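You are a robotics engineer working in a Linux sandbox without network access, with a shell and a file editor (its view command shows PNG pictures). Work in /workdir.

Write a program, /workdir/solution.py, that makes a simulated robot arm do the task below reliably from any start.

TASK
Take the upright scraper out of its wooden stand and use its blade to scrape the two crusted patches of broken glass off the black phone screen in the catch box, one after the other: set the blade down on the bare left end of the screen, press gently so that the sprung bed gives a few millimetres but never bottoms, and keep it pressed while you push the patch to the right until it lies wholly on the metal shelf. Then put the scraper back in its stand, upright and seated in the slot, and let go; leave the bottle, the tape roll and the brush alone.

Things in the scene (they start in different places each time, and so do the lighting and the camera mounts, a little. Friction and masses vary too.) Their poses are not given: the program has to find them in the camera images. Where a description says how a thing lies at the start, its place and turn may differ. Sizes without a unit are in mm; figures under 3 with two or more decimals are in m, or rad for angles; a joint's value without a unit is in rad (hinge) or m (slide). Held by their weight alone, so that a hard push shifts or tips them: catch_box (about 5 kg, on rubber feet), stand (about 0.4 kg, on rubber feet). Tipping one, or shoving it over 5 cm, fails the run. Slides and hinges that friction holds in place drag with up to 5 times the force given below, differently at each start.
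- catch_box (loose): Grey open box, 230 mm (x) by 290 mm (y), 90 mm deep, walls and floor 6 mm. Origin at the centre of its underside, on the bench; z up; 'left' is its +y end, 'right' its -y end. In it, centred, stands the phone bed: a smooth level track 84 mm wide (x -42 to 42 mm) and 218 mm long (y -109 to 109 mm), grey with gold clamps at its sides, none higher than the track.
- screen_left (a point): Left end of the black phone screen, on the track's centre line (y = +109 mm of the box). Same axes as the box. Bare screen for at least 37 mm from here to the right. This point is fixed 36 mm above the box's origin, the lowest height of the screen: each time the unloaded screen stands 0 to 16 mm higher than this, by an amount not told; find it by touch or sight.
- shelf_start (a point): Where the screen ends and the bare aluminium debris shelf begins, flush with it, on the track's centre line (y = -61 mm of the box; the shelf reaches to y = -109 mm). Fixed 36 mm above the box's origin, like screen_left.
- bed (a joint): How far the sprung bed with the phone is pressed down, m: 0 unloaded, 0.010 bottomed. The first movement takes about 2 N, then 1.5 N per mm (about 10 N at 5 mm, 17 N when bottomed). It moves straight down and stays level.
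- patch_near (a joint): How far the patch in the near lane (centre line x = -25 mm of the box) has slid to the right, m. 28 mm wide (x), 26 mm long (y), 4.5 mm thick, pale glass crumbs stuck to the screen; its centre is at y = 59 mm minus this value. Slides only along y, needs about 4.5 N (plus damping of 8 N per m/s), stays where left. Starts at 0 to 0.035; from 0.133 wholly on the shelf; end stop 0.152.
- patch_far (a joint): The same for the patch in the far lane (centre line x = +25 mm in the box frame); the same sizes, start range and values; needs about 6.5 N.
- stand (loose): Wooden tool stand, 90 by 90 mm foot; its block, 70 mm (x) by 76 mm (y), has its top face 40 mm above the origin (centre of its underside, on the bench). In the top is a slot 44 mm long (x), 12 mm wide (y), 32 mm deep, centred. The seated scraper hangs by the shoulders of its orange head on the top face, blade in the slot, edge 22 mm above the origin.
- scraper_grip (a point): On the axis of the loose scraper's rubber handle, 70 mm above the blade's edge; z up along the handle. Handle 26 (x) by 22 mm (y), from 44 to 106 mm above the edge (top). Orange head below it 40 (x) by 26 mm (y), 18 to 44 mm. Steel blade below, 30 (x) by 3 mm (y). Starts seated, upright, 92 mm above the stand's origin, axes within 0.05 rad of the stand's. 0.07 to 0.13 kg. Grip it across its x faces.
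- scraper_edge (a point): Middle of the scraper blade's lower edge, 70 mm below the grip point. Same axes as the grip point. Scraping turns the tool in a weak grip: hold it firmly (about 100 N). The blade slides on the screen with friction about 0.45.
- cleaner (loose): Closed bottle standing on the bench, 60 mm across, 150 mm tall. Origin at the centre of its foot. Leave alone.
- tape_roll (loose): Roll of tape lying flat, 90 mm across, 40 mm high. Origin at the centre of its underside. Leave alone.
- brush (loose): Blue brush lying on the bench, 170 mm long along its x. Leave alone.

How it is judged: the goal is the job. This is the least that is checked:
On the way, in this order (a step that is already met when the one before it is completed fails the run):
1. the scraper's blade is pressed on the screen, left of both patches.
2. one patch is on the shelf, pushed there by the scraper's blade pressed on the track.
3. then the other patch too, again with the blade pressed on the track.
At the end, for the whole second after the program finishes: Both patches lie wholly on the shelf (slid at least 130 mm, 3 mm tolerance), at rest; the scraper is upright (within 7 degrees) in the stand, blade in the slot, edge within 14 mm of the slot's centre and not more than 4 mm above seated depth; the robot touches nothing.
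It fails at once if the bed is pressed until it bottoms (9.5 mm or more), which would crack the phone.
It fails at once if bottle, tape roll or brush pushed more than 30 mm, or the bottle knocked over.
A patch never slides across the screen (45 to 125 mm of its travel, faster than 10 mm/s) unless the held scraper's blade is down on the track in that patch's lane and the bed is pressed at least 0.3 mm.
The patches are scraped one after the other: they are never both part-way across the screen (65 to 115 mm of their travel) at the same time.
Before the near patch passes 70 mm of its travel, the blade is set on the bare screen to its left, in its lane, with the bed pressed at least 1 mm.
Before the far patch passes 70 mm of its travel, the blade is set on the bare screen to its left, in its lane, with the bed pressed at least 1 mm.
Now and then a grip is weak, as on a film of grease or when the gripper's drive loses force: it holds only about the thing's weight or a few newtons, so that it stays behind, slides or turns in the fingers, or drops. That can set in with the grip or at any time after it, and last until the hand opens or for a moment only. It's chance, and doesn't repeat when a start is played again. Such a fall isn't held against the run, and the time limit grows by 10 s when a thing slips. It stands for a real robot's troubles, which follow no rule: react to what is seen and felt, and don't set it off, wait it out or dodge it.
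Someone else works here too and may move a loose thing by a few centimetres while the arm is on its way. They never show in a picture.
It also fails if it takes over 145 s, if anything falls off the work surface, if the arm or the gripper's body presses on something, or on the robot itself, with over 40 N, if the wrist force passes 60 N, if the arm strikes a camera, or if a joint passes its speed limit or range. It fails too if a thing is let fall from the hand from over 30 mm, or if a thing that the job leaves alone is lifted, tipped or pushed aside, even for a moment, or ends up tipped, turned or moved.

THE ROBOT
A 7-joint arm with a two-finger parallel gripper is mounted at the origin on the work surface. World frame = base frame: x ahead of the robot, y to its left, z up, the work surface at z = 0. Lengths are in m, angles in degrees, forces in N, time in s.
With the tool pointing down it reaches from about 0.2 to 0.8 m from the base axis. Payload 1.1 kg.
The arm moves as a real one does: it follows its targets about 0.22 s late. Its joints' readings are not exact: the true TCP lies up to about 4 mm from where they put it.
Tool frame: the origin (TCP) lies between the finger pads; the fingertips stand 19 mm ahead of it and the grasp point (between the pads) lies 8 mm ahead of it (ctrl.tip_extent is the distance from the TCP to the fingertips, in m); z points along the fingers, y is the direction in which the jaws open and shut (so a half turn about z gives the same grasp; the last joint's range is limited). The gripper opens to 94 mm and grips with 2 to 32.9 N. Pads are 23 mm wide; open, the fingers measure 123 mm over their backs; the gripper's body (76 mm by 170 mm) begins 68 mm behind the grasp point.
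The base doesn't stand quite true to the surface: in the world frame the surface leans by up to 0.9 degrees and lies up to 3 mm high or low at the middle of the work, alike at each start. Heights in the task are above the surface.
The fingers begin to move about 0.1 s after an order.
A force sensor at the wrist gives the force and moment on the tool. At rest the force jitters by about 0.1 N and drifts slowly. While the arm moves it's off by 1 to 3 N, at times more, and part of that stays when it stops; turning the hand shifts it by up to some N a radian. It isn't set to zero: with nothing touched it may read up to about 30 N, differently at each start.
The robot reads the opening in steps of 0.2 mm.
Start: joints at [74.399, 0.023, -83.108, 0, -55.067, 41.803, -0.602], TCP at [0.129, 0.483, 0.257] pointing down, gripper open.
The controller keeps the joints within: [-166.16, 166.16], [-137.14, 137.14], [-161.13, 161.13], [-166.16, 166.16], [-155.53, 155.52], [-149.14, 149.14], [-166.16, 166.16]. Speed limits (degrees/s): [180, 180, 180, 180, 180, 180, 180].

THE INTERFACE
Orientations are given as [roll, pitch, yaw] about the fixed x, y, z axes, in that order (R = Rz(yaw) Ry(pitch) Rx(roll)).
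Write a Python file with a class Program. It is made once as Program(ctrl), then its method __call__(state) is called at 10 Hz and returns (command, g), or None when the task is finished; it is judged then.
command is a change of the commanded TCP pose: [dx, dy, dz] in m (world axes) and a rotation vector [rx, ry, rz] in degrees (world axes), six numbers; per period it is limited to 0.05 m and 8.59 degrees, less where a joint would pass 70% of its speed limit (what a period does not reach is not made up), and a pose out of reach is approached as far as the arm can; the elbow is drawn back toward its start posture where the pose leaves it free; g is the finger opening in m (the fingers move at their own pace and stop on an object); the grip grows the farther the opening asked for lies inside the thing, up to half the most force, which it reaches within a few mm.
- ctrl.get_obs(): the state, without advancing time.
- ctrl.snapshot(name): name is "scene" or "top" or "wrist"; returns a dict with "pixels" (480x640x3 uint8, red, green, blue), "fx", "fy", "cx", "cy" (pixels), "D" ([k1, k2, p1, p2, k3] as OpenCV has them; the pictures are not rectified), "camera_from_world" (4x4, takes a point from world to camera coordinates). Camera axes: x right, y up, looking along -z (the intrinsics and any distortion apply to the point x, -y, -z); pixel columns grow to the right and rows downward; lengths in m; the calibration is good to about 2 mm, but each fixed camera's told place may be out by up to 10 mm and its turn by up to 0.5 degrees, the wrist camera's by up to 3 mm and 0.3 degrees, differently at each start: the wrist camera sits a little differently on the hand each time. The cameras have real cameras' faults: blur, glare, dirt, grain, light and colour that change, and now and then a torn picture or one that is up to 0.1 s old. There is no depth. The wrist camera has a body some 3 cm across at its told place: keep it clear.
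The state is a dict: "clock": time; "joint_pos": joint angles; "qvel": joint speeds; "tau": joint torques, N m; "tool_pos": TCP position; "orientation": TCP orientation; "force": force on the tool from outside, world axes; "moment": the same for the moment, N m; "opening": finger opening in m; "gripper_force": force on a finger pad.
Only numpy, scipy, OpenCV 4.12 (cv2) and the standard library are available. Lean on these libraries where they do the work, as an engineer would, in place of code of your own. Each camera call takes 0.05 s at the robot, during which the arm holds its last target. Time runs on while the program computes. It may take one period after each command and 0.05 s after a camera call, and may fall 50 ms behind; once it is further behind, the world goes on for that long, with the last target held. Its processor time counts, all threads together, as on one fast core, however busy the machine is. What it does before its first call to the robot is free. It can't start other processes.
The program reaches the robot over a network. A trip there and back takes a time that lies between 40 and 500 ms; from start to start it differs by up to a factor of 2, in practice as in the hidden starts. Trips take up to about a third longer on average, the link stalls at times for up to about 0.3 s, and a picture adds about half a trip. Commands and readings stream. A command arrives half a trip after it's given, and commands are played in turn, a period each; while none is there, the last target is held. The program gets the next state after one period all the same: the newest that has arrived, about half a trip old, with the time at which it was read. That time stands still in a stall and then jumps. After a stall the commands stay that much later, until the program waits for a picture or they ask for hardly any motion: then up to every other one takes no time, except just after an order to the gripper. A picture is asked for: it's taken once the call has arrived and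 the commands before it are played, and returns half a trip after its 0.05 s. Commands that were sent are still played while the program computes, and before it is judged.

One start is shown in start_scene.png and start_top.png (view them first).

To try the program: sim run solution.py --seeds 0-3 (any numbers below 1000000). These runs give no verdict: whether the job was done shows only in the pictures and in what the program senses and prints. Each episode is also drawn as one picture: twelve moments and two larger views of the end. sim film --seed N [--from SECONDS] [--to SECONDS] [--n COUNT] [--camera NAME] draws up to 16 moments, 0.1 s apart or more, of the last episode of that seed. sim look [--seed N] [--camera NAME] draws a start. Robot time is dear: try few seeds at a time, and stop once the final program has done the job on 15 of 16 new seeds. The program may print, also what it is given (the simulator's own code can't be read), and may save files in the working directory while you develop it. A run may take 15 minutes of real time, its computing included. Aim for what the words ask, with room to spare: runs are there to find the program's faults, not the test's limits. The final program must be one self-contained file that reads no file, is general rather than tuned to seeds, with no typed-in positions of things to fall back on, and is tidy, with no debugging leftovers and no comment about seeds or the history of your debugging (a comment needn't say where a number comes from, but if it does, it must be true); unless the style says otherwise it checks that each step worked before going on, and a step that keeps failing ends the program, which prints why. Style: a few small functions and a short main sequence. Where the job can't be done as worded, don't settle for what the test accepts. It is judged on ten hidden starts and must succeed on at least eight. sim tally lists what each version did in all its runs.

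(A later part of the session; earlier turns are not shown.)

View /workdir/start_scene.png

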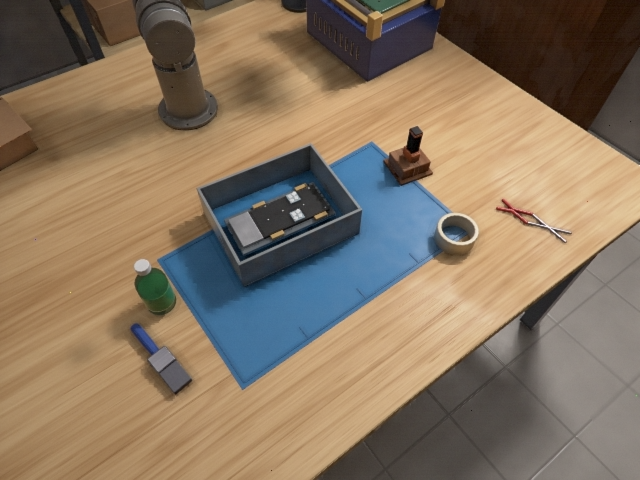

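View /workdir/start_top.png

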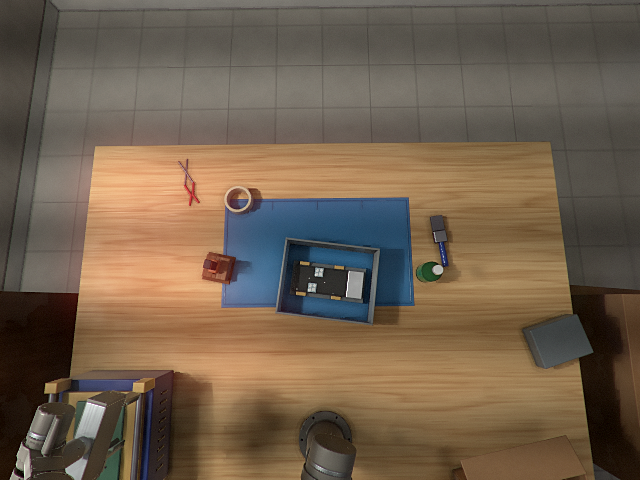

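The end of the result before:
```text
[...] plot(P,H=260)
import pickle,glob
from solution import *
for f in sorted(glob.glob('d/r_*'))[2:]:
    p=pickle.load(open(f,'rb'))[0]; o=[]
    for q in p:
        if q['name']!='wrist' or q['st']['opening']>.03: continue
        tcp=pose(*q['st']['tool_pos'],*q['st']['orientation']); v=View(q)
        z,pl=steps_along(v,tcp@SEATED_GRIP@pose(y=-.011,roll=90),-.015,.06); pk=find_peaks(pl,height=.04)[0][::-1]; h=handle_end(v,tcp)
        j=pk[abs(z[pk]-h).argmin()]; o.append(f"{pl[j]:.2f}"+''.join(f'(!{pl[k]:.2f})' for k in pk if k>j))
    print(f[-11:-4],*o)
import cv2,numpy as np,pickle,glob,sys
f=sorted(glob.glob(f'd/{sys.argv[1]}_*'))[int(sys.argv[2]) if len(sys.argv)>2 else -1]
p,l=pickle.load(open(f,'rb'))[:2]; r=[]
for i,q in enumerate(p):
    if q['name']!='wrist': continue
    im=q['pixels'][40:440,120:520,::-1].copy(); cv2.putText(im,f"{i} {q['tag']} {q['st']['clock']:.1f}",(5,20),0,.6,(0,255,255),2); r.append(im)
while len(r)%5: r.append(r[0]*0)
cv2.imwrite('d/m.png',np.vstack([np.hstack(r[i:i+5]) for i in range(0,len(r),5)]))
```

```bash
cd /workdir && sed -n 283,430p solution.py; cat d/fa.txt d/fb.txt; cat plot.py
```

```text


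def spot_bed(views):
    """Rough pose of the phone bed from the fixed cameras."""
    step, half, area = 0.004, np.array([0.072, 0.128]), np.array([0.4, 0.5])
    template = np.full((65, 37, 3), (40, 90, 130), np.float32)      # the box's floor
    for corners, grey in (([(-42, -61), (42, 109)], 40), ([(-40, -109), (40, -61)], 190),
                          ([(-37, 30), (-13, 54)], 170), ([(13, 30), (37, 54)], 170)):
        a, b = np.round((np.divide(corners, 1000) + half) / step).astype(int)
        cv2.rectangle(template, a, b, (grey,) * 3, -1)
    template = cv2.GaussianBlur(template, None, 1)
    matches = []
    for view in views:
        for yaw in range(-48, 49, 4):
            frame = pose(0.5, 0, 0.044, yaw=yaw)
            scores = cv2.matchTemplate(view.plan(frame, -area, area, step), template,
                                       cv2.TM_CCOEFF_NORMED)
            _, score, _, corner = cv2.minMaxLoc(scores)
            matches.append((score, frame @ pose(*np.multiply(corner, step) - area + half)))
    return max(matches, key=lambda match: match[0])[1]


def spot_stands(views, bed):
    """Likely places of the stand, best first: spots darker and redder than their surroundings."""
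    step, low, high = 0.008, (0.1, -0.7), (0.9, 0.7)
    ring = np.round([(12 * np.cos(a), 12 * np.sin(a)) for a in np.arange(8) * np.pi / 4])

    def stands_out(image):
        around = [np.roll(cv2.blur(image, (3, 3)), shift, (0, 1)) for shift in ring.astype(int)]
        return median_filter(image, 7) - np.sort(around, axis=0)[-3]

    score = 0
    for view in views:
        plan = cv2.pyrDown(view.plan(pose(z=0.03), low, high, step / 2))
        red, green, _ = cv2.split(np.log(plan + 10))
        score += np.minimum(2 * stands_out(red - green), stands_out(-green)).clip(0)
    score = cv2.GaussianBlur(score, None, 2)
    y, x = np.indices(score.shape) * step + np.reshape(low[::-1], (2, 1, 1))
    in_box = (abs(apply(inv(bed), np.dstack([x, y, 0 * x]))[..., :2]) < (0.135, 0.165)).all(axis=2)
    score[in_box | (np.hypot(x, y) < 0.25) | (np.hypot(x, y) > 0.8)] = 0
    for _ in range(3):
        best = np.unravel_index(score.argmax(), score.shape)
        yield pose(x[best], y[best])
        score[np.hypot(x - x[best], y - y[best]) < 0.08] = 0


# ---------------------------------------------------------------- motion

class Robot:
    """Keeps the commanded pose, the finger order and how the scraper sits in the hand."""

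    def __init__(self, ctrl):
        self.ctrl = ctrl
        self.state = ctrl.get_obs()
        self.target = self.tcp
        self.tcp_in_camera = ctrl.snapshot("wrist")["camera_from_world"] @ self.tcp
        self.fingers = OPEN
        self.grip = SEATED_GRIP
        self.seated_at = SHOULDERS      # handle_end at the moment of gripping
        self.slipped = False

    @property
    def tcp(self):
        return pose(*self.state["tool_pos"], *self.state["orientation"])

    @property
    def holding(self):
        return self.fingers == SHUT and self.state["opening"] > 0.015

    @property
    def grip_is_sound(self):
        return self.holding and not self.slipped

    def step(self, T):
        turn = Rotation.from_matrix(T[:3, :3] @ self.target[:3, :3].T).as_rotvec(degrees=True)
        shift = T[:3, 3] - self.target[:3, 3]
        self.target = T
        return np.r_[shift, turn], self.fingers

    def wait(self, seconds):
        for _ in range(round(seconds / PERIOD)):
            yield self.step(self.target)

    def move(self, *waypoints, speed=0.3):
        """Go through the waypoints with a smooth start and stop."""
        path = np.array([self.target, *waypoints])
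        legs = [gap(a, b) for a, b in zip(path, path[1:])]
        times = np.cumsum([0] + [max(length / speed, turn / 75, 1e-3) for length, turn in legs])
        turn_at = Slerp(times, Rotation.from_matrix(path[:, :3, :3]))
        for u in np.linspace(0, 1, int(1.5 * times[-1] / PERIOD) + 3)[1:]:
            t = times[-1] * min(u * u * (3 - 2 * u), 1)
            place = [np.interp(t, times, path[:, axis, 3]) for axis in range(3)]
            yield self.step(pose(*place, *turn_at(t).as_euler("xyz", degrees=True)))

    def tare(self):
        """Let the arm come to rest in free air and return the force reading there."""
        for _ in range(20):
            if gap(self.tcp, self.target)[0] < 0.002 and abs(self.state["qvel"]).max() < 1:
                break
            yield from self.wait(PERIOD)
        readings = []
        for _ in range(3):
            yield from self.wait(PERIOD)
            readings.append(self.state["force"])
        return np.mean(readings, axis=0)

    def touch_down(self, depth, speed):
        """Sink until something is felt; returns whether it was, within the given depth."""
        zero, top = (yield from self.tare()), self.target[2, 3]
        while self.state["force"][2] - zero[2] < 3:
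            if self.tcp[2, 3] < top - depth:
                return False
            lead = self.tcp[2, 3] - self.target[2, 3]
            yield self.step(pose(z=-speed * PERIOD * (lead < 0.008)) @ self.target)
        return True

    def picture(self):
        """A wrist picture, and the TCP's pose at that moment."""
        shot = self.ctrl.snapshot("wrist")
        self.state = self.ctrl.get_obs()
        return View(shot), inv(shot["camera_from_world"]) @ self.tcp_in_camera

    def look(self):
        """Take a wrist picture at rest in free air, and check the held scraper in it."""
        yield from self.wait(0.6)
        view, tcp = self.picture()
        self.target = self.tcp
        view.last_row = view.pixels(apply(tcp, (-0.0115, 0, FINGERTIPS)))[1]    # the hand is below
        if self.holding:
            slid = self.seated_at - handle_end(view, tcp)
            grip = see_grip(view, tcp, self.grip, slid)
            shift, turn = gap(grip, self.grip)
            self.slipped |= slid > 0.0025 or shift > 0.012 or turn > 12
            if self.slipped:
                self.grip = grip
            view.last_row -= 30
        return view

    def shut(self):
        """Grip the scraper where it stands, and note how it sits between the fingers."""
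        yield from self.wait(0.2)
        self.fingers, self.slipped = SHUT, False
        yield from self.wait(0.4)
        self.seated_at = handle_end(*self.picture())
        # The camera looks along the handle at a slant: a sideways offset shifts its end.
        self.grip = SEATED_GRIP @ pose(y=np.clip(0.48 * (self.seated_at - 0.046), -0.004, 0.004))


seed 110: ran (124.62 s, 4.04 s of it while the program computed)
  peaks (forces smoothed over 0.04 s; joint_speed as a share of its limit): {'wrist_N': 21.16, 'joint_speed': 0.3}
  printed:
    5.9  find FULL_STAND [415.4 240.4   0.3  11.5] 0.6
    7.8  find FULL_STAND [415.2 240.5  -0.1  11.4] 0.59
    7.8  find SCRAPER [412.3 239.   25.3  10.5] 0.68
    10.3  find FULL_STAND [416.  240.7   2.5  11.6] 0.61
    18.0  grip y,z,roll [2. 0. 0.] handle 50.2
    18.0 take -> (np.float64(-1.8), np.float64(50.2))
    20.8  grip y,z,roll [2. 0. 0.] handle 49.8
    20.8  find BED [542.6 -82.   37.3  -0.4] 0.79
           edge 49.8       edge 54.8
    23.2  grip y,z,roll [2. 0. 0.] handle 49.8
    23.2  find BED [543.  -81.9  38.5  -0.5] 0.74
    36.7 INJECT push
    38.9 stroke -> the scraper slipped
           contact z -1.1 N 8.1..11.9 H med 14.3 max 15.0 zmin -7.0 end [-24.  -15.3  -4.7] onset 50.4
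    stroke stopped short: the scraper slipped
    40.7  grip y,z,roll [ 3.  0. 24.] handle 51.3
    40.7  find BED [542.5 -81.6  37.8  -0.4] 0.78
           edge -14.2       edge 54.3
    40.7 scrape -> 
    43.6  grip y,z,roll [ 3.  0. 24.] handle 47.8
    43.6  find EMPTY_STAND [413.7 240.    0.5  11.4] 0.63
    50.8 put_back -> 
    52.0  find FULL_STAND [413.9 240.1  -0.4  11. ] 0.58
    52.0  find SCRAPER [415.3 240.6  21.7  10.8] 0.64
    no sound grip on the scraper: taking it anew
    54.5  find FULL_STAND [414.1 240.8  -0.3  10.9] 0.6
    61.8  grip y,z,roll [1.8 0.  0. ] handle 49.2
    61.8 take -> (np.float64(-1.8), np.float64(49.8))
    64.5  grip y,z,roll [1.8 0.  0. ] handle 48.8
    64.5  find BED [542.5 -81.6  37.6  -0.4] 0.79
           edge -14.2       edge 54.3
    67.4  grip y,z,roll [1.8 0.  0. ] handle 48.8
    67.4  find BED [543.5 -81.8  36.9  -0.6] 0.77
    75.0 stroke -> the scraper slipped
           contact z 5.3 N 6.6..11.7 H med 2.0 max 12.3 zmin -0.1 end [-25.9 -19.5   0.5] onset -15.3
    stroke stopped short: the scraper slipped
    76.8  grip y,z,roll [ 21.8 -44.2  23. ] handle -11.2
    76.8  find BED [542.5 -81.7  37.6  -0.4] 0.79
           edge -13.7       edge 54.3
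    76.8 scrape -> 
    78.0 INJECT push
    79.8  grip y,z,roll [ 21.8 -44.2  23. ] handle 40.2
    79.8  find EMPTY_STAND [413.8 239.8  -0.2  11. ] 0.63
    88.7  grip y,z,roll [ 21.8 -44.2  23. ] handle 40.2
    88.7  find EMPTY_STAND [413.8 240.1   0.5  11. ] 0.63
    97.7  grip y,z,roll [ 21.8 -44.2  23. ] handle 40.2
    97.7  find EMPTY_STAND [413.7 239.9   0.1  11.1] 0.63
    106.4  grip y,z,roll [ 21.8 -44.2  23. ] handle 40.2
    106.4  find EMPTY_STAND [413.8 240.    0.1  10.9] 0.63
    115.2  grip y,z,roll [ 21.8 -44.2  23. ] handle 40.2
    115.2  find EMPTY_STAND [413.8 240.2   0.2  10.9] 0.63
    stopped: the blade will not go into the slot
    d/r_1799221525.34.pkl j7 max 127.12231328637424
    peak N 16.0 min pad 13.4
    peak N 13.7 min pad 9.0
seed 110 drawn, picture: /workdir/pics/film_36_110.png
1 run
seed 106: stopped at 145.01 s: out of time (145.01 s, 4.67 s of it while the program computed)
  peaks (forces smoothed over 0.04 s; joint_speed as a share of its limit): {'wrist_N': 20.58, 'joint_speed': 0.28}
  printed:
    5.9  find FULL_STAND [482.6 238.4   0.4 -18.5] 0.71
    7.8  find FULL_STAND [482.  238.7   1.4 -17.5] 0.67
    7.8  find SCRAPER [480.2 236.9  25.9 -19.8] 0.7
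    10.2  find FULL_STAND [482.6 238.7  -0.  -18. ] 0.67
    14.4 INJECT grip
    17.2  grip y,z,roll [2.3 0.  0. ] handle 50.8
    17.2 take -> (np.float64(-0.9), np.float64(50.8))
    20.0  grip y,z,roll [2.3 0.  0. ] handle 50.2
    20.0  find BED [680.4 -24.4  53.7  -1.6] 0.78
           edge 66.8       edge 61.8
    22.4  grip y,z,roll [2.3 0.  0. ] handle 50.2
    22.4  find BED [680.8 -24.1  54.8  -1.8] 0.79
    28.7 stroke -> the scraper slipped
    stroke stopped short: the scraper slipped
    30.1  grip y,z,roll [ 1.  0. -4.] handle 50.8
    30.1  find BED [680.5 -24.4  53.6  -1.6] 0.78
           edge 66.8       edge 61.8
    30.1 scrape -> 
    32.8  grip y,z,roll [ 1.  0. -4.] handle 51.3
    32.8  find EMPTY_STAND [482.2 238.7  -0.6 -18.1] 0.73
    40.5 put_back -> 
    41.6  find FULL_STAND [482.2 238.4   0.  -17.7] 0.68
    41.6  find SCRAPER [481.3 240.1  23.9 -17.9] 0.72
    no sound grip on the scraper: taking it anew
    44.1  find FULL_STAND [482.7 239.3   0.7 -18.2] 0.63
    51.3  grip y,z,roll [1.3 0.  0. ] handle 48.8
    51.3 take -> (np.float64(-1.1), np.float64(48.8))
    54.0  grip y,z,roll [1.3 0.  0. ] handle 48.8
    54.0  find BED [680.4 -24.3  53.6  -1.6] 0.79
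           edge 66.8       edge 61.8
    56.3  grip y,z,roll [1.3 0.  0. ] handle 48.8
    56.3  find BED [680.7 -24.1  54.8  -1.8] 0.79
    65.9 INJECT push
    66.7 stroke -> the scraper slipped
           contact z -0.3 N 9.5..12.5 H med 4.0 max 15.0 zmin -6.9 end [-25.8  57.1  -5.3] onset 67.3
    stroke stopped short: the scraper slipped
    68.2  grip y,z,roll [ 2.7 -1.9 19. ] handle 46.8
    68.2  find BED [680.5 -24.2  53.6  -1.6] 0.78
           edge 59.3       edge 61.8
    68.2 scrape -> 
    71.1  grip y,z,roll [ 2.7 -1.9 19. ] handle 47.2
    71.1  find EMPTY_STAND [482.2 238.7  -0.5 -18. ] 0.73
    78.5 put_back -> 
    79.7  find FULL_STAND [482.4 238.5   0.7 -18.5] 0.66
    79.7  find SCRAPER [483.  237.9  24.2 -17.1] 0.68
    no sound grip on the scraper: taking it anew
    82.2  find FULL_STAND [482.6 238.7   0.8 -18.3] 0.66
    89.5  grip y,z,roll [2. 0. 0.] handle 50.8
    89.5 take -> (np.float64(-1.1), np.float64(50.2))
    92.2  grip y,z,roll [2. 0. 0.] handle 50.2
    92.2  find BED [680.4 -24.3  53.6  -1.6] 0.79
           edge 59.3       edge 61.8
    94.6  grip y,z,roll [2. 0. 0.] handle 50.2
    94.6  find BED [680.7 -24.   54.9  -1.8] 0.79
    114.7 stroke -> None
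           contact z -0.1 N 9.0..11.1 H med 15.1 max 15.6 zmin -6.8 end [-26.3 -68.5  -4.4] onset 59.5
    116.8  grip y,z,roll [2. 0. 0.] handle 50.2
    116.8  find BED [680.5 -24.4  53.4  -1.5] 0.78
           edge None       edge 61.8
    119.1  grip y,z,roll [2. 0. 0.] handle 50.2
    119.1  find BED [680.3 -24.6  53.8  -1.5] 0.77
    138.1 stroke -> None
           contact z 1.6 N 8.1..11.1 H med 14.8 max 15.5 zmin -5.0 end [ 27.1 -68.1  -2.9] onset 61.4
    140.1  grip y,z,roll [ 3.1 -2.   4. ] handle 50.8
    140.1  find BED [680.5 -24.7  53.2  -1.6] 0.78
           edge None       edge None
    140.1 scrape -> 
    142.9  grip y,z,roll [1. 0. 8.] handle 50.8
    142.9  find EMPTY_STAND [482.3 238.7  -0.5 -18.2] 0.74
seed 106 drawn, picture: /workdir/pics/film_35_106.png
1 run
import cv2,numpy as np
def plot(panels,fn='d/m2.png',W=1800,H=260):
    out=[]
    for title,series in panels:
        im=np.full((H,W,3),255,'u1'); x0=min(np.min(s[0]) for s in series); x1=max(np.max(s[0]) for s in series)
        y0=min(np.min(s[1]) for s in series); y1=max(np.max(s[1]) for s in series)+1e-9
        X=lambda x:60+(np.asarray(x)-x0)/(x1-x0)*(W-70); Y=lambda y:H-20-(np.asarray(y)-y0)/(y1-y0)*(H-40)
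        for lo,hi,ax in((x0,x1,0),(y0,y1,1)):
            st=10**np.floor(np.log10((hi-lo)/ (12 if ax==0 else 4))); st*= [k for k in(1,2,5,10) if (hi-lo)/st/k<(30 if ax==0 else 9)][0]
            for v in np.arange(np.ceil(lo/st)*st,hi,st):
                if ax==0: cv2.line(im,(int(X(v)),0),(int(X(v)),H),(225,)*3); cv2.putText(im,f'{v:g}',(int(X(v)),H-4),0,.4,(0,0,0))
                else: cv2.line(im,(0,int(Y(v))),(W,int(Y(v))),(225,)*3); cv2.putText(im,f'{v:.3g}',(2,int(Y(v))),0,.4,(0,0,0))
        for (x,y),c in zip(series,[(0,0,255),(0,160,0),(255,0,0),(0,0,0),(200,0,200),(0,160,200),(160,160,0)]):
            cv2.polylines(im,[np.c_[X(x),Y(y)].astype('i4')],False,c,1,cv2.LINE_AA)
        cv2.putText(im,title,(70,15),0,.5,(0,0,0)); out.append(im)
    cv2.imwrite(fn,np.vstack(out))
```

```bash
cd /workdir && cat > t14.py <<'E'
import pickle,glob,numpy as np
np.set_printoptions(precision=1,suppress=True,linewidth=170)
p,l,S=pickle.load(open(glob.glob('d/r_*1525.34*')[0],'rb'))
L={round(x['clock'],2):x for x in l}
for k,(t,E,F) in enumerate(S):
    print('stroke',k)
    for i in range(len(t)):
        if (k==0 and t[i]>35.5) or (k==1 and t[i]>67.3):
            s=L[round(t[i],2)]; print(f"{t[i]:.1f}",E[i],F[i],round(s['gripper_force'],1),round(s['opening']*1000,1),np.round((s['moment']-l[0]['moment'])*1000))
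for x in l:
    if 38.8<x['clock']<40.2: print(round(x['clock'],1),x['force']-l[0]['force'],x['tool_pos']*1000,x['cmd'][:3,3]*1000)
E
python3 t14.py
```

```text
stroke 0
35.6 [-24.5  31.   -6.6] [-1.9 14.5 10.5] 31.0 25.9 [1652.  321.   78.]
35.7 [-24.5  29.6  -6.6] [-2.2 14.7 10.1] 31.0 25.9 [1647.  386.   32.]
Traceback (most recent call last):
  File "/workdir/t14.py", line 9, in <module>
    s=L[round(t[i],2)]; print(f"{t[i]:.1f}",E[i],F[i],round(s['gripper_force'],1),round(s['opening']*1000,1),np.round((s['moment']-l[0]['moment'])*1000))
      ~^^^^^^^^^^^^^^^
KeyError: np.float64(35.78)
```

```bash
cd /workdir && sed -i "s/L={round(x\['clock'\],2):x/L={float(x['clock']):x/; s/L\[round(t\[i\],2)\]/L[float(t[i])]/" t14.py && python3 t14.py
```

```text
stroke 0
35.6 [-24.5  31.   -6.6] [-1.9 14.5 10.5] 31.0 25.9 [1652.  321.   78.]
35.7 [-24.5  29.6  -6.6] [-2.2 14.7 10.1] 31.0 25.9 [1647.  386.   32.]
35.8 [-24.5  28.2  -6.6] [-2.6 14.3 10.1] 31.0 25.9 [1643.  378.   38.]
35.9 [-24.5  26.6  -6.5] [-2.3 14.7 10.1] 31.0 25.9 [1653.  368.   49.]
36.0 [-24.5  25.4  -6.5] [-2.7 14.7 10.1] 31.0 25.9 [1656.  361.   45.]
36.1 [-24.5  24.1  -6.5] [-2.5 14.2 10. ] 31.0 25.9 [1663.  368.   42.]
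36.2 [-24.5  22.5  -6.5] [-2.6 14.8 10.2] 30.9 25.9 [1662.  363.   47.]
36.3 [-24.5  21.3  -6.4] [-2.2 15.  10.1] 30.9 25.9 [1662.  366.   47.]
36.4 [-24.5  19.9  -6.4] [-2.5 14.7 10. ] 30.9 25.9 [1668.  362.   55.]
36.5 [-24.5  18.2  -6.4] [-2.7 14.9 10.1] 30.9 25.9 [1680.  360.   51.]
36.6 [-24.4  17.   -6.3] [-2.4 14.9 10. ] 30.9 25.9 [1674.  360.   58.]
36.7 [-24.4  15.5  -6.3] [-2.5 14.5 10. ] 30.9 25.9 [1669.  354.   53.]
36.8 [-24.4  14.4  -6.3] [-2.5 15.  10.3] 30.9 25.9 [1679.  352.   51.]
36.9 [-24.4  12.9  -6.3] [-2.4 14.9  9.5] 30.9 25.9 [1680.  353.   64.]
37.0 [-24.4  11.2  -6.2] [-2.5 14.6  9.8] 30.9 25.9 [1683.  348.   70.]
37.1 [-24.4  10.1  -6.2] [-1.9 14.9  9.8] 30.9 25.9 [1685.  348.   62.]
37.2 [-24.4   8.5  -6.2] [-2.3 14.7  9.4] 30.9 25.9 [1690.  342.   58.]
37.3 [-24.4   7.2  -6.2] [-2.4 14.6  9.9] 24.9 25.9 [1696.  349.   66.]
37.4 [-24.2   5.3  -5.7] [-2.3 14.8 11.1] 13.5 25.9 [1560.  354.   66.]
37.5 [-24.2   3.8  -5.6] [-2.2 14.9 10.7] 13.4 25.9 [1538.  319.   84.]
37.5 [-24.2   3.2  -5.6] [-2.3 14.9 10.7] 13.4 25.9 [1541.  299.  101.]
37.7 [-24.2   1.2  -5.6] [-2.5 14.5 10.9] 13.4 25.9 [1539.  352.   64.]
37.8 [-24.2  -0.3  -5.6] [-2.2 14.1 10.9] 13.4 25.9 [1538.  352.   62.]
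37.9 [-24.2  -1.7  -5.6] [-2.1 14.3 11. ] 13.4 25.9 [1535.  340.   61.]
38.0 [-24.2  -3.   -5.5] [-1.9 14.2 10.7] 13.4 25.9 [1550.  341.   72.]
38.1 [-24.2  -4.2  -5.4] [-2.3 14.4 10.7] 13.4 25.9 [1563.  334.   79.]
38.2 [-24.2  -5.6  -5.3] [-2.1 14.8 10.7] 13.4 25.9 [1573.  334.   79.]
38.3 [-24.2  -6.7  -5.3] [-2.1 14.6 10.8] 13.4 25.9 [1583.  333.   81.]
38.4 [-24.2  -8.2  -5.2] [-2.  14.5 10.3] 13.4 25.9 [1595.  319.   84.]
38.5 [-24.2  -9.4  -5.1] [-2.2 14.5 10.2] 13.4 25.9 [1603.  320.   81.]
38.6 [-24.1 -10.9  -5.1] [-2.1 14.3 10.4] 13.4 25.9 [1601.  319.   76.]
38.7 [-24.1 -12.1  -5.1] [-2.1 14.3 10.3] 13.4 25.9 [1611.  319.   85.]
38.8 [-24.1 -14.   -5. ] [-2.2 14.9 10.9] 13.5 25.9 [1566.  309.   98.]
38.9 [-24.  -15.3  -4.7] [-2.6 14.9 11.9] 13.8 25.9 [1522.  349.   74.]
stroke 1
67.3 [-24.4  -0.4  10.9] [-0.1 -0.1 -0.5] 24.8 25.9 [330.   5. 364.]
67.4 [-24.4  -1.4  10.2] [-0.  -0.1 -0.1] 24.8 25.9 [332.   6. 365.]
68.2 [-24.6  -2.2   9.7] [ 0.   0.  -0.1] 24.8 25.9 [327.   7. 351.]
68.3 [-24.6  -2.2   9.7] [ 0.1 -0.1 -0.1] 24.8 25.9 [328.   5. 363.]
68.4 [-24.6  -2.2   9.7] [ 0.  -0.1  0.1] 24.8 25.9 [328.   2. 362.]
68.5 [-24.6  -2.2   9.7] [ 0.1 -0.  -0. ] 24.8 25.9 [329.   6. 358.]
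68.6 [-24.6  -2.2   9.7] [0. 0. 0.] 24.8 25.9 [333.  11. 364.]
68.7 [-24.6  -2.2   9.7] [ 0.  -0.1 -0.1] 24.8 25.9 [333.   7. 361.]
68.8 [-24.7  -2.2   9.6] [0.4 0.2 0. ] 24.8 25.9 [328. -11. 380.]
68.9 [-25.   -2.3   8.8] [0.2 0.1 0.2] 24.8 25.9 [332.  11. 366.]
69.0 [-25.1  -2.4   7.9] [-0.1 -0.   0.5] 9.0 25.9 [282.  11. 356.]
69.1 [-25.   -2.2   7.4] [-0.2  0.4  0. ] 16.5 25.9 [361.  22. 351.]
69.2 [-25.7  -2.5   6.4] [-0.1 -0.1  0.1] 16.5 25.9 [343.  -2. 361.]
69.3 [-25.6  -2.4   5.9] [-0.  -0.1  0. ] 16.4 25.9 [338.  -2. 363.]
69.4 [-25.4  -2.3   5.6] [-0.  -0.2  0.2] 16.5 25.9 [331.   3. 355.]
69.5 [-25.4  -2.3   5.4] [-0.3 -0.3  1.3] 16.5 25.9 [215.  36. 331.]
69.6 [-25.2  -2.5   5.4] [-0.  -0.1  0.8] 16.5 25.9 [265.   3. 349.]
69.7 [-25.2  -2.5   5.3] [-0.1  0.1  1.7] 16.5 25.9 [163.  43. 316.]
69.8 [-25.2  -2.5   5.2] [-0.   0.3  2.4] 16.5 25.9 [ 99.  19. 345.]
69.9 [-25.1  -2.5   5.1] [-0.5  0.1  2.5] 16.5 25.9 [ 50. 107. 272.]
70.0 [-25.1  -2.5   4.7] [-0.  -0.1  3.5] 16.4 25.9 [-59.  23. 326.]
70.1 [-25.1  -2.4   4.2] [0.  0.1 3.5] 16.5 25.9 [-153.   -6.  355.]
70.2 [-25.1  -2.4   4. ] [ 0.1 -0.   3.7] 16.5 25.9 [-181.  -19.  365.]
70.3 [-25.1  -2.4   3.7] [0.1 0.1 4.3] 16.5 25.9 [-227.    8.  331.]
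70.4 [-25.1  -2.4   3.4] [0.1 0.1 4.8] 16.5 25.9 [-251.  -19.  360.]
70.5 [-25.1  -2.4   3.3] [0.2 0.7 5. ] 16.5 25.9 [-245.  -36.  369.]
70.6 [-25.   -2.8   3.1] [0.1 0.9 5.2] 16.5 25.9 [-168.   -1.  350.]
70.7 [-25.   -3.2   2.9] [0.1 1.3 5.4] 16.5 25.9 [-204.  -12.  359.]
70.8 [-25.1  -3.3   2.8] [0.4 1.3 5.5] 16.5 25.9 [-214.  -42.  382.]
70.9 [-25.1  -3.6   2.6] [0.4 1.5 5.7] 16.5 25.9 [-219.  -77.  402.]
71.0 [-25.2  -4.1   2.6] [0.2 1.2 5.8] 16.5 25.9 [-244.  -32.  371.]
71.1 [-25.3  -4.5   2.5] [0.1 1.4 5.9] 16.4 25.9 [-230.  -34.  379.]
71.2 [-25.3  -4.8   2.4] [0.3 1.2 6.1] 16.5 25.9 [-278.  -70.  396.]
71.3 [-25.4  -4.9   2.3] [0.2 1.4 6.2] 16.5 25.9 [-291.  -76.  411.]
71.4 [-25.5  -5.4   2.1] [0.5 1.4 6.6] 16.5 25.9 [-325.  -77.  407.]
71.5 [-25.6  -5.7   1.9] [0.4 1.6 6.6] 16.5 25.9 [-344.  -78.  406.]
71.6 [-25.6  -6.    1.9] [0.2 1.4 6.7] 16.5 25.9 [-335.  -36.  368.]
71.7 [-25.7  -6.8   1.9] [0.2 1.5 7. ] 16.5 25.9 [-356.  -37.  372.]
71.8 [-25.7  -7.1   1.8] [0.1 1.7 7. ] 16.5 25.9 [-363.  -49.  380.]
71.9 [-25.8  -7.3   1.7] [0.3 1.8 7. ] 16.5 25.9 [-382.  -54.  390.]
72.0 [-25.8  -7.5   1.6] [0.4 1.6 7.4] 16.5 25.9 [-389.  -58.  391.]
72.1 [-25.9  -8.    1.5] [0.2 1.7 7.1] 16.5 25.9 [-377.  -51.  384.]
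72.2 [-25.9  -8.6   1.6] [0.3 1.6 7.3] 16.5 25.9 [-395.  -55.  390.]
72.3 [-26.   -8.9   1.5] [0.1 1.8 7.2] 16.5 25.9 [-408.  -56.  392.]
72.4 [-26.   -9.3   1.3] [0.  1.8 7.2] 16.5 25.9 [-432.  -53.  394.]
72.5 [-26.1  -9.6   1.2] [0.2 1.9 7.6] 16.5 25.9 [-452.  -66.  399.]
72.6 [-26.1  -9.8   1.1] [-0.   1.9  7.8] 16.5 25.9 [-462.    5.  347.]
72.7 [-26.1 -10.2   1. ] [0.2 2.1 7.7] 16.5 25.9 [-454.  -17.  351.]
72.8 [-26.1 -10.8   1.1] [-0.2  2.   7.8] 16.5 25.9 [-476.   16.  333.]
72.9 [-26.1 -11.2   1. ] [-0.   1.7  8. ] 16.5 25.9 [-481.  -26.  363.]
73.0 [-26.1 -11.6   0.9] [-0.2  1.9  8.1] 16.5 25.9 [-492.  -34.  369.]
73.1 [-26.1 -12.    0.9] [-0.   1.9  8.1] 16.5 25.9 [-498.  -37.  378.]
73.2 [-26.2 -12.4   0.8] [0.  2.  8.2] 16.5 25.9 [-511.  -48.  386.]
73.3 [-26.2 -12.7   0.7] [0.1 2.  8.4] 16.5 25.9 [-517.  -54.  382.]
73.4 [-26.3 -13.1   0.7] [0.  1.9 8.4] 16.5 25.9 [-528.  -50.  392.]
73.5 [-26.3 -13.6   0.6] [-0.   1.8  8.6] 16.5 25.9 [-547.  -64.  388.]
73.6 [-26.4 -14.    0.5] [0.1 2.2 8.7] 16.5 25.9 [-554.  -63.  396.]
73.7 [-26.4 -14.6   0.4] [0.3 2.3 8.9] 16.5 25.9 [-571.  -65.  400.]
73.8 [-26.5 -15.    0.3] [0.1 3.1 9. ] 16.5 25.9 [-449.  -52.  383.]
73.9 [-26.4 -15.2   0.1] [-0.4  4.   9.6] 16.5 25.9 [-296.   42.  310.]
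74.0 [-26.4 -15.3  -0.1] [-1.   5.3  9.6] 16.5 25.9 [-139.  125.  241.]
74.1 [-26.3 -15.6   0.1] [-1.6  6.6  9.5] 16.5 25.9 [198. 255. 142.]
74.2 [-26.3 -15.8   0.2] [-2.3  8.3  9.8] 16.5 25.9 [456. 403.  24.]
74.3 [-26.2 -15.9   0.1] [-2.5  9.2  9.9] 16.5 25.9 [640. 430.   6.]
74.4 [-26.1 -16.2   0.1] [-3.3 11.3 10.1] 16.5 25.9 [ 999.  574. -111.]
74.5 [-26.1 -16.3   0.1] [-3.6 12.1 10. ] 16.5 25.9 [1138.  628. -153.]
74.6 [-26.  -16.9   0.1] [-4.  12.3 10.7] 16.5 25.9 [1147.  660. -175.]
74.7 [-25.9 -17.5   0.2] [-3.2 11.9 11.2] 16.5 25.9 [1035.  571. -101.]
74.8 [-25.9 -18.3   0.4] [-3.5 12.  11.2] 16.5 25.9 [1010.  546.  -80.]
74.9 [-25.9 -19.    0.5] [-3.  12.1 11.6] 16.5 25.9 [963. 523. -60.]
75.0 [-25.9 -19.5   0.5] [-3.5 12.1 11.7] 16.5 25.9 [935. 562. -83.]
38.9 [-8.6 19.3  9.8] [518.6 -62.   85. ] [517.7 -77.9  90.5]
39.0 [-8.3 19.2 10.8] [518.7 -63.6  85.4] [517.7 -73.5  97.2]
39.1 [-9.1 19.1 12. ] [518.8 -65.2  85.8] [517.8 -65.9 112.7]
39.2 [-9.4 19.  12.6] [518.8 -66.3  86.1] [517.8 -65.9 130.4]
39.3 [-9.  18.5 13.7] [518.9 -68.3  86.7] [517.8 -65.9 138.5]
39.4 [-9.9 16.6 13.4] [518.9 -69.8  87.6] [518.9 -60.6 140.1]
39.5 [-6.7 13.3  9.3] [518.7 -70.1  90.1] [521.8 -46.7 144.2]
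39.6 [-4.6  7.5 -0.5] [517.9 -70.7  97.5] [526.  -26.9 150.1]
39.7 [-8.   3.7 -2.9] [514.  -72.3 108. ] [530.7  -4.3 156.8]
39.8 [-6.8  4.3 -1.9] [514.9 -71.5 119. ] [535.5  18.3 163.6]
39.9 [-6.6  4.5 -2.4] [518.1 -65.1 133.4] [539.6  38.1 169.4]
40.0 [-6.5  3.5 -2.9] [520.2 -54.5 140.5] [542.6  52.  173.6]
40.1 [-5.   4.1 -1.9] [523.7 -41.5 147.9] [543.7  57.3 175.2]
40.2 [-5.9  4.1 -2.3] [529.4 -17.3 156.4] [543.7  57.3 175.2]
```

```bash
cd /workdir && cat > t15.py <<'E'
import pickle,glob,numpy as np,sys
from plot import *
P=[]
for f in sorted(glob.glob('d/r_*'))[int(sys.argv[1]):int(sys.argv[2]) or None]:
    p,l,S=pickle.load(open(f,'rb'))
    t=np.array([x['clock'] for x in l]); g=np.array([x['gripper_force'] for x in l]); st=np.array([x['tag']=='stroke' for x in l])
    P.append((f,[(t,g),(t,5*st),(t,np.array([x['force'][1]-l[0]['force'][1] for x in l]).clip(-2,20))]))
plot(P,H=130)
E
python3 t15.py -15 0
```

View /workdir/d/m2.png

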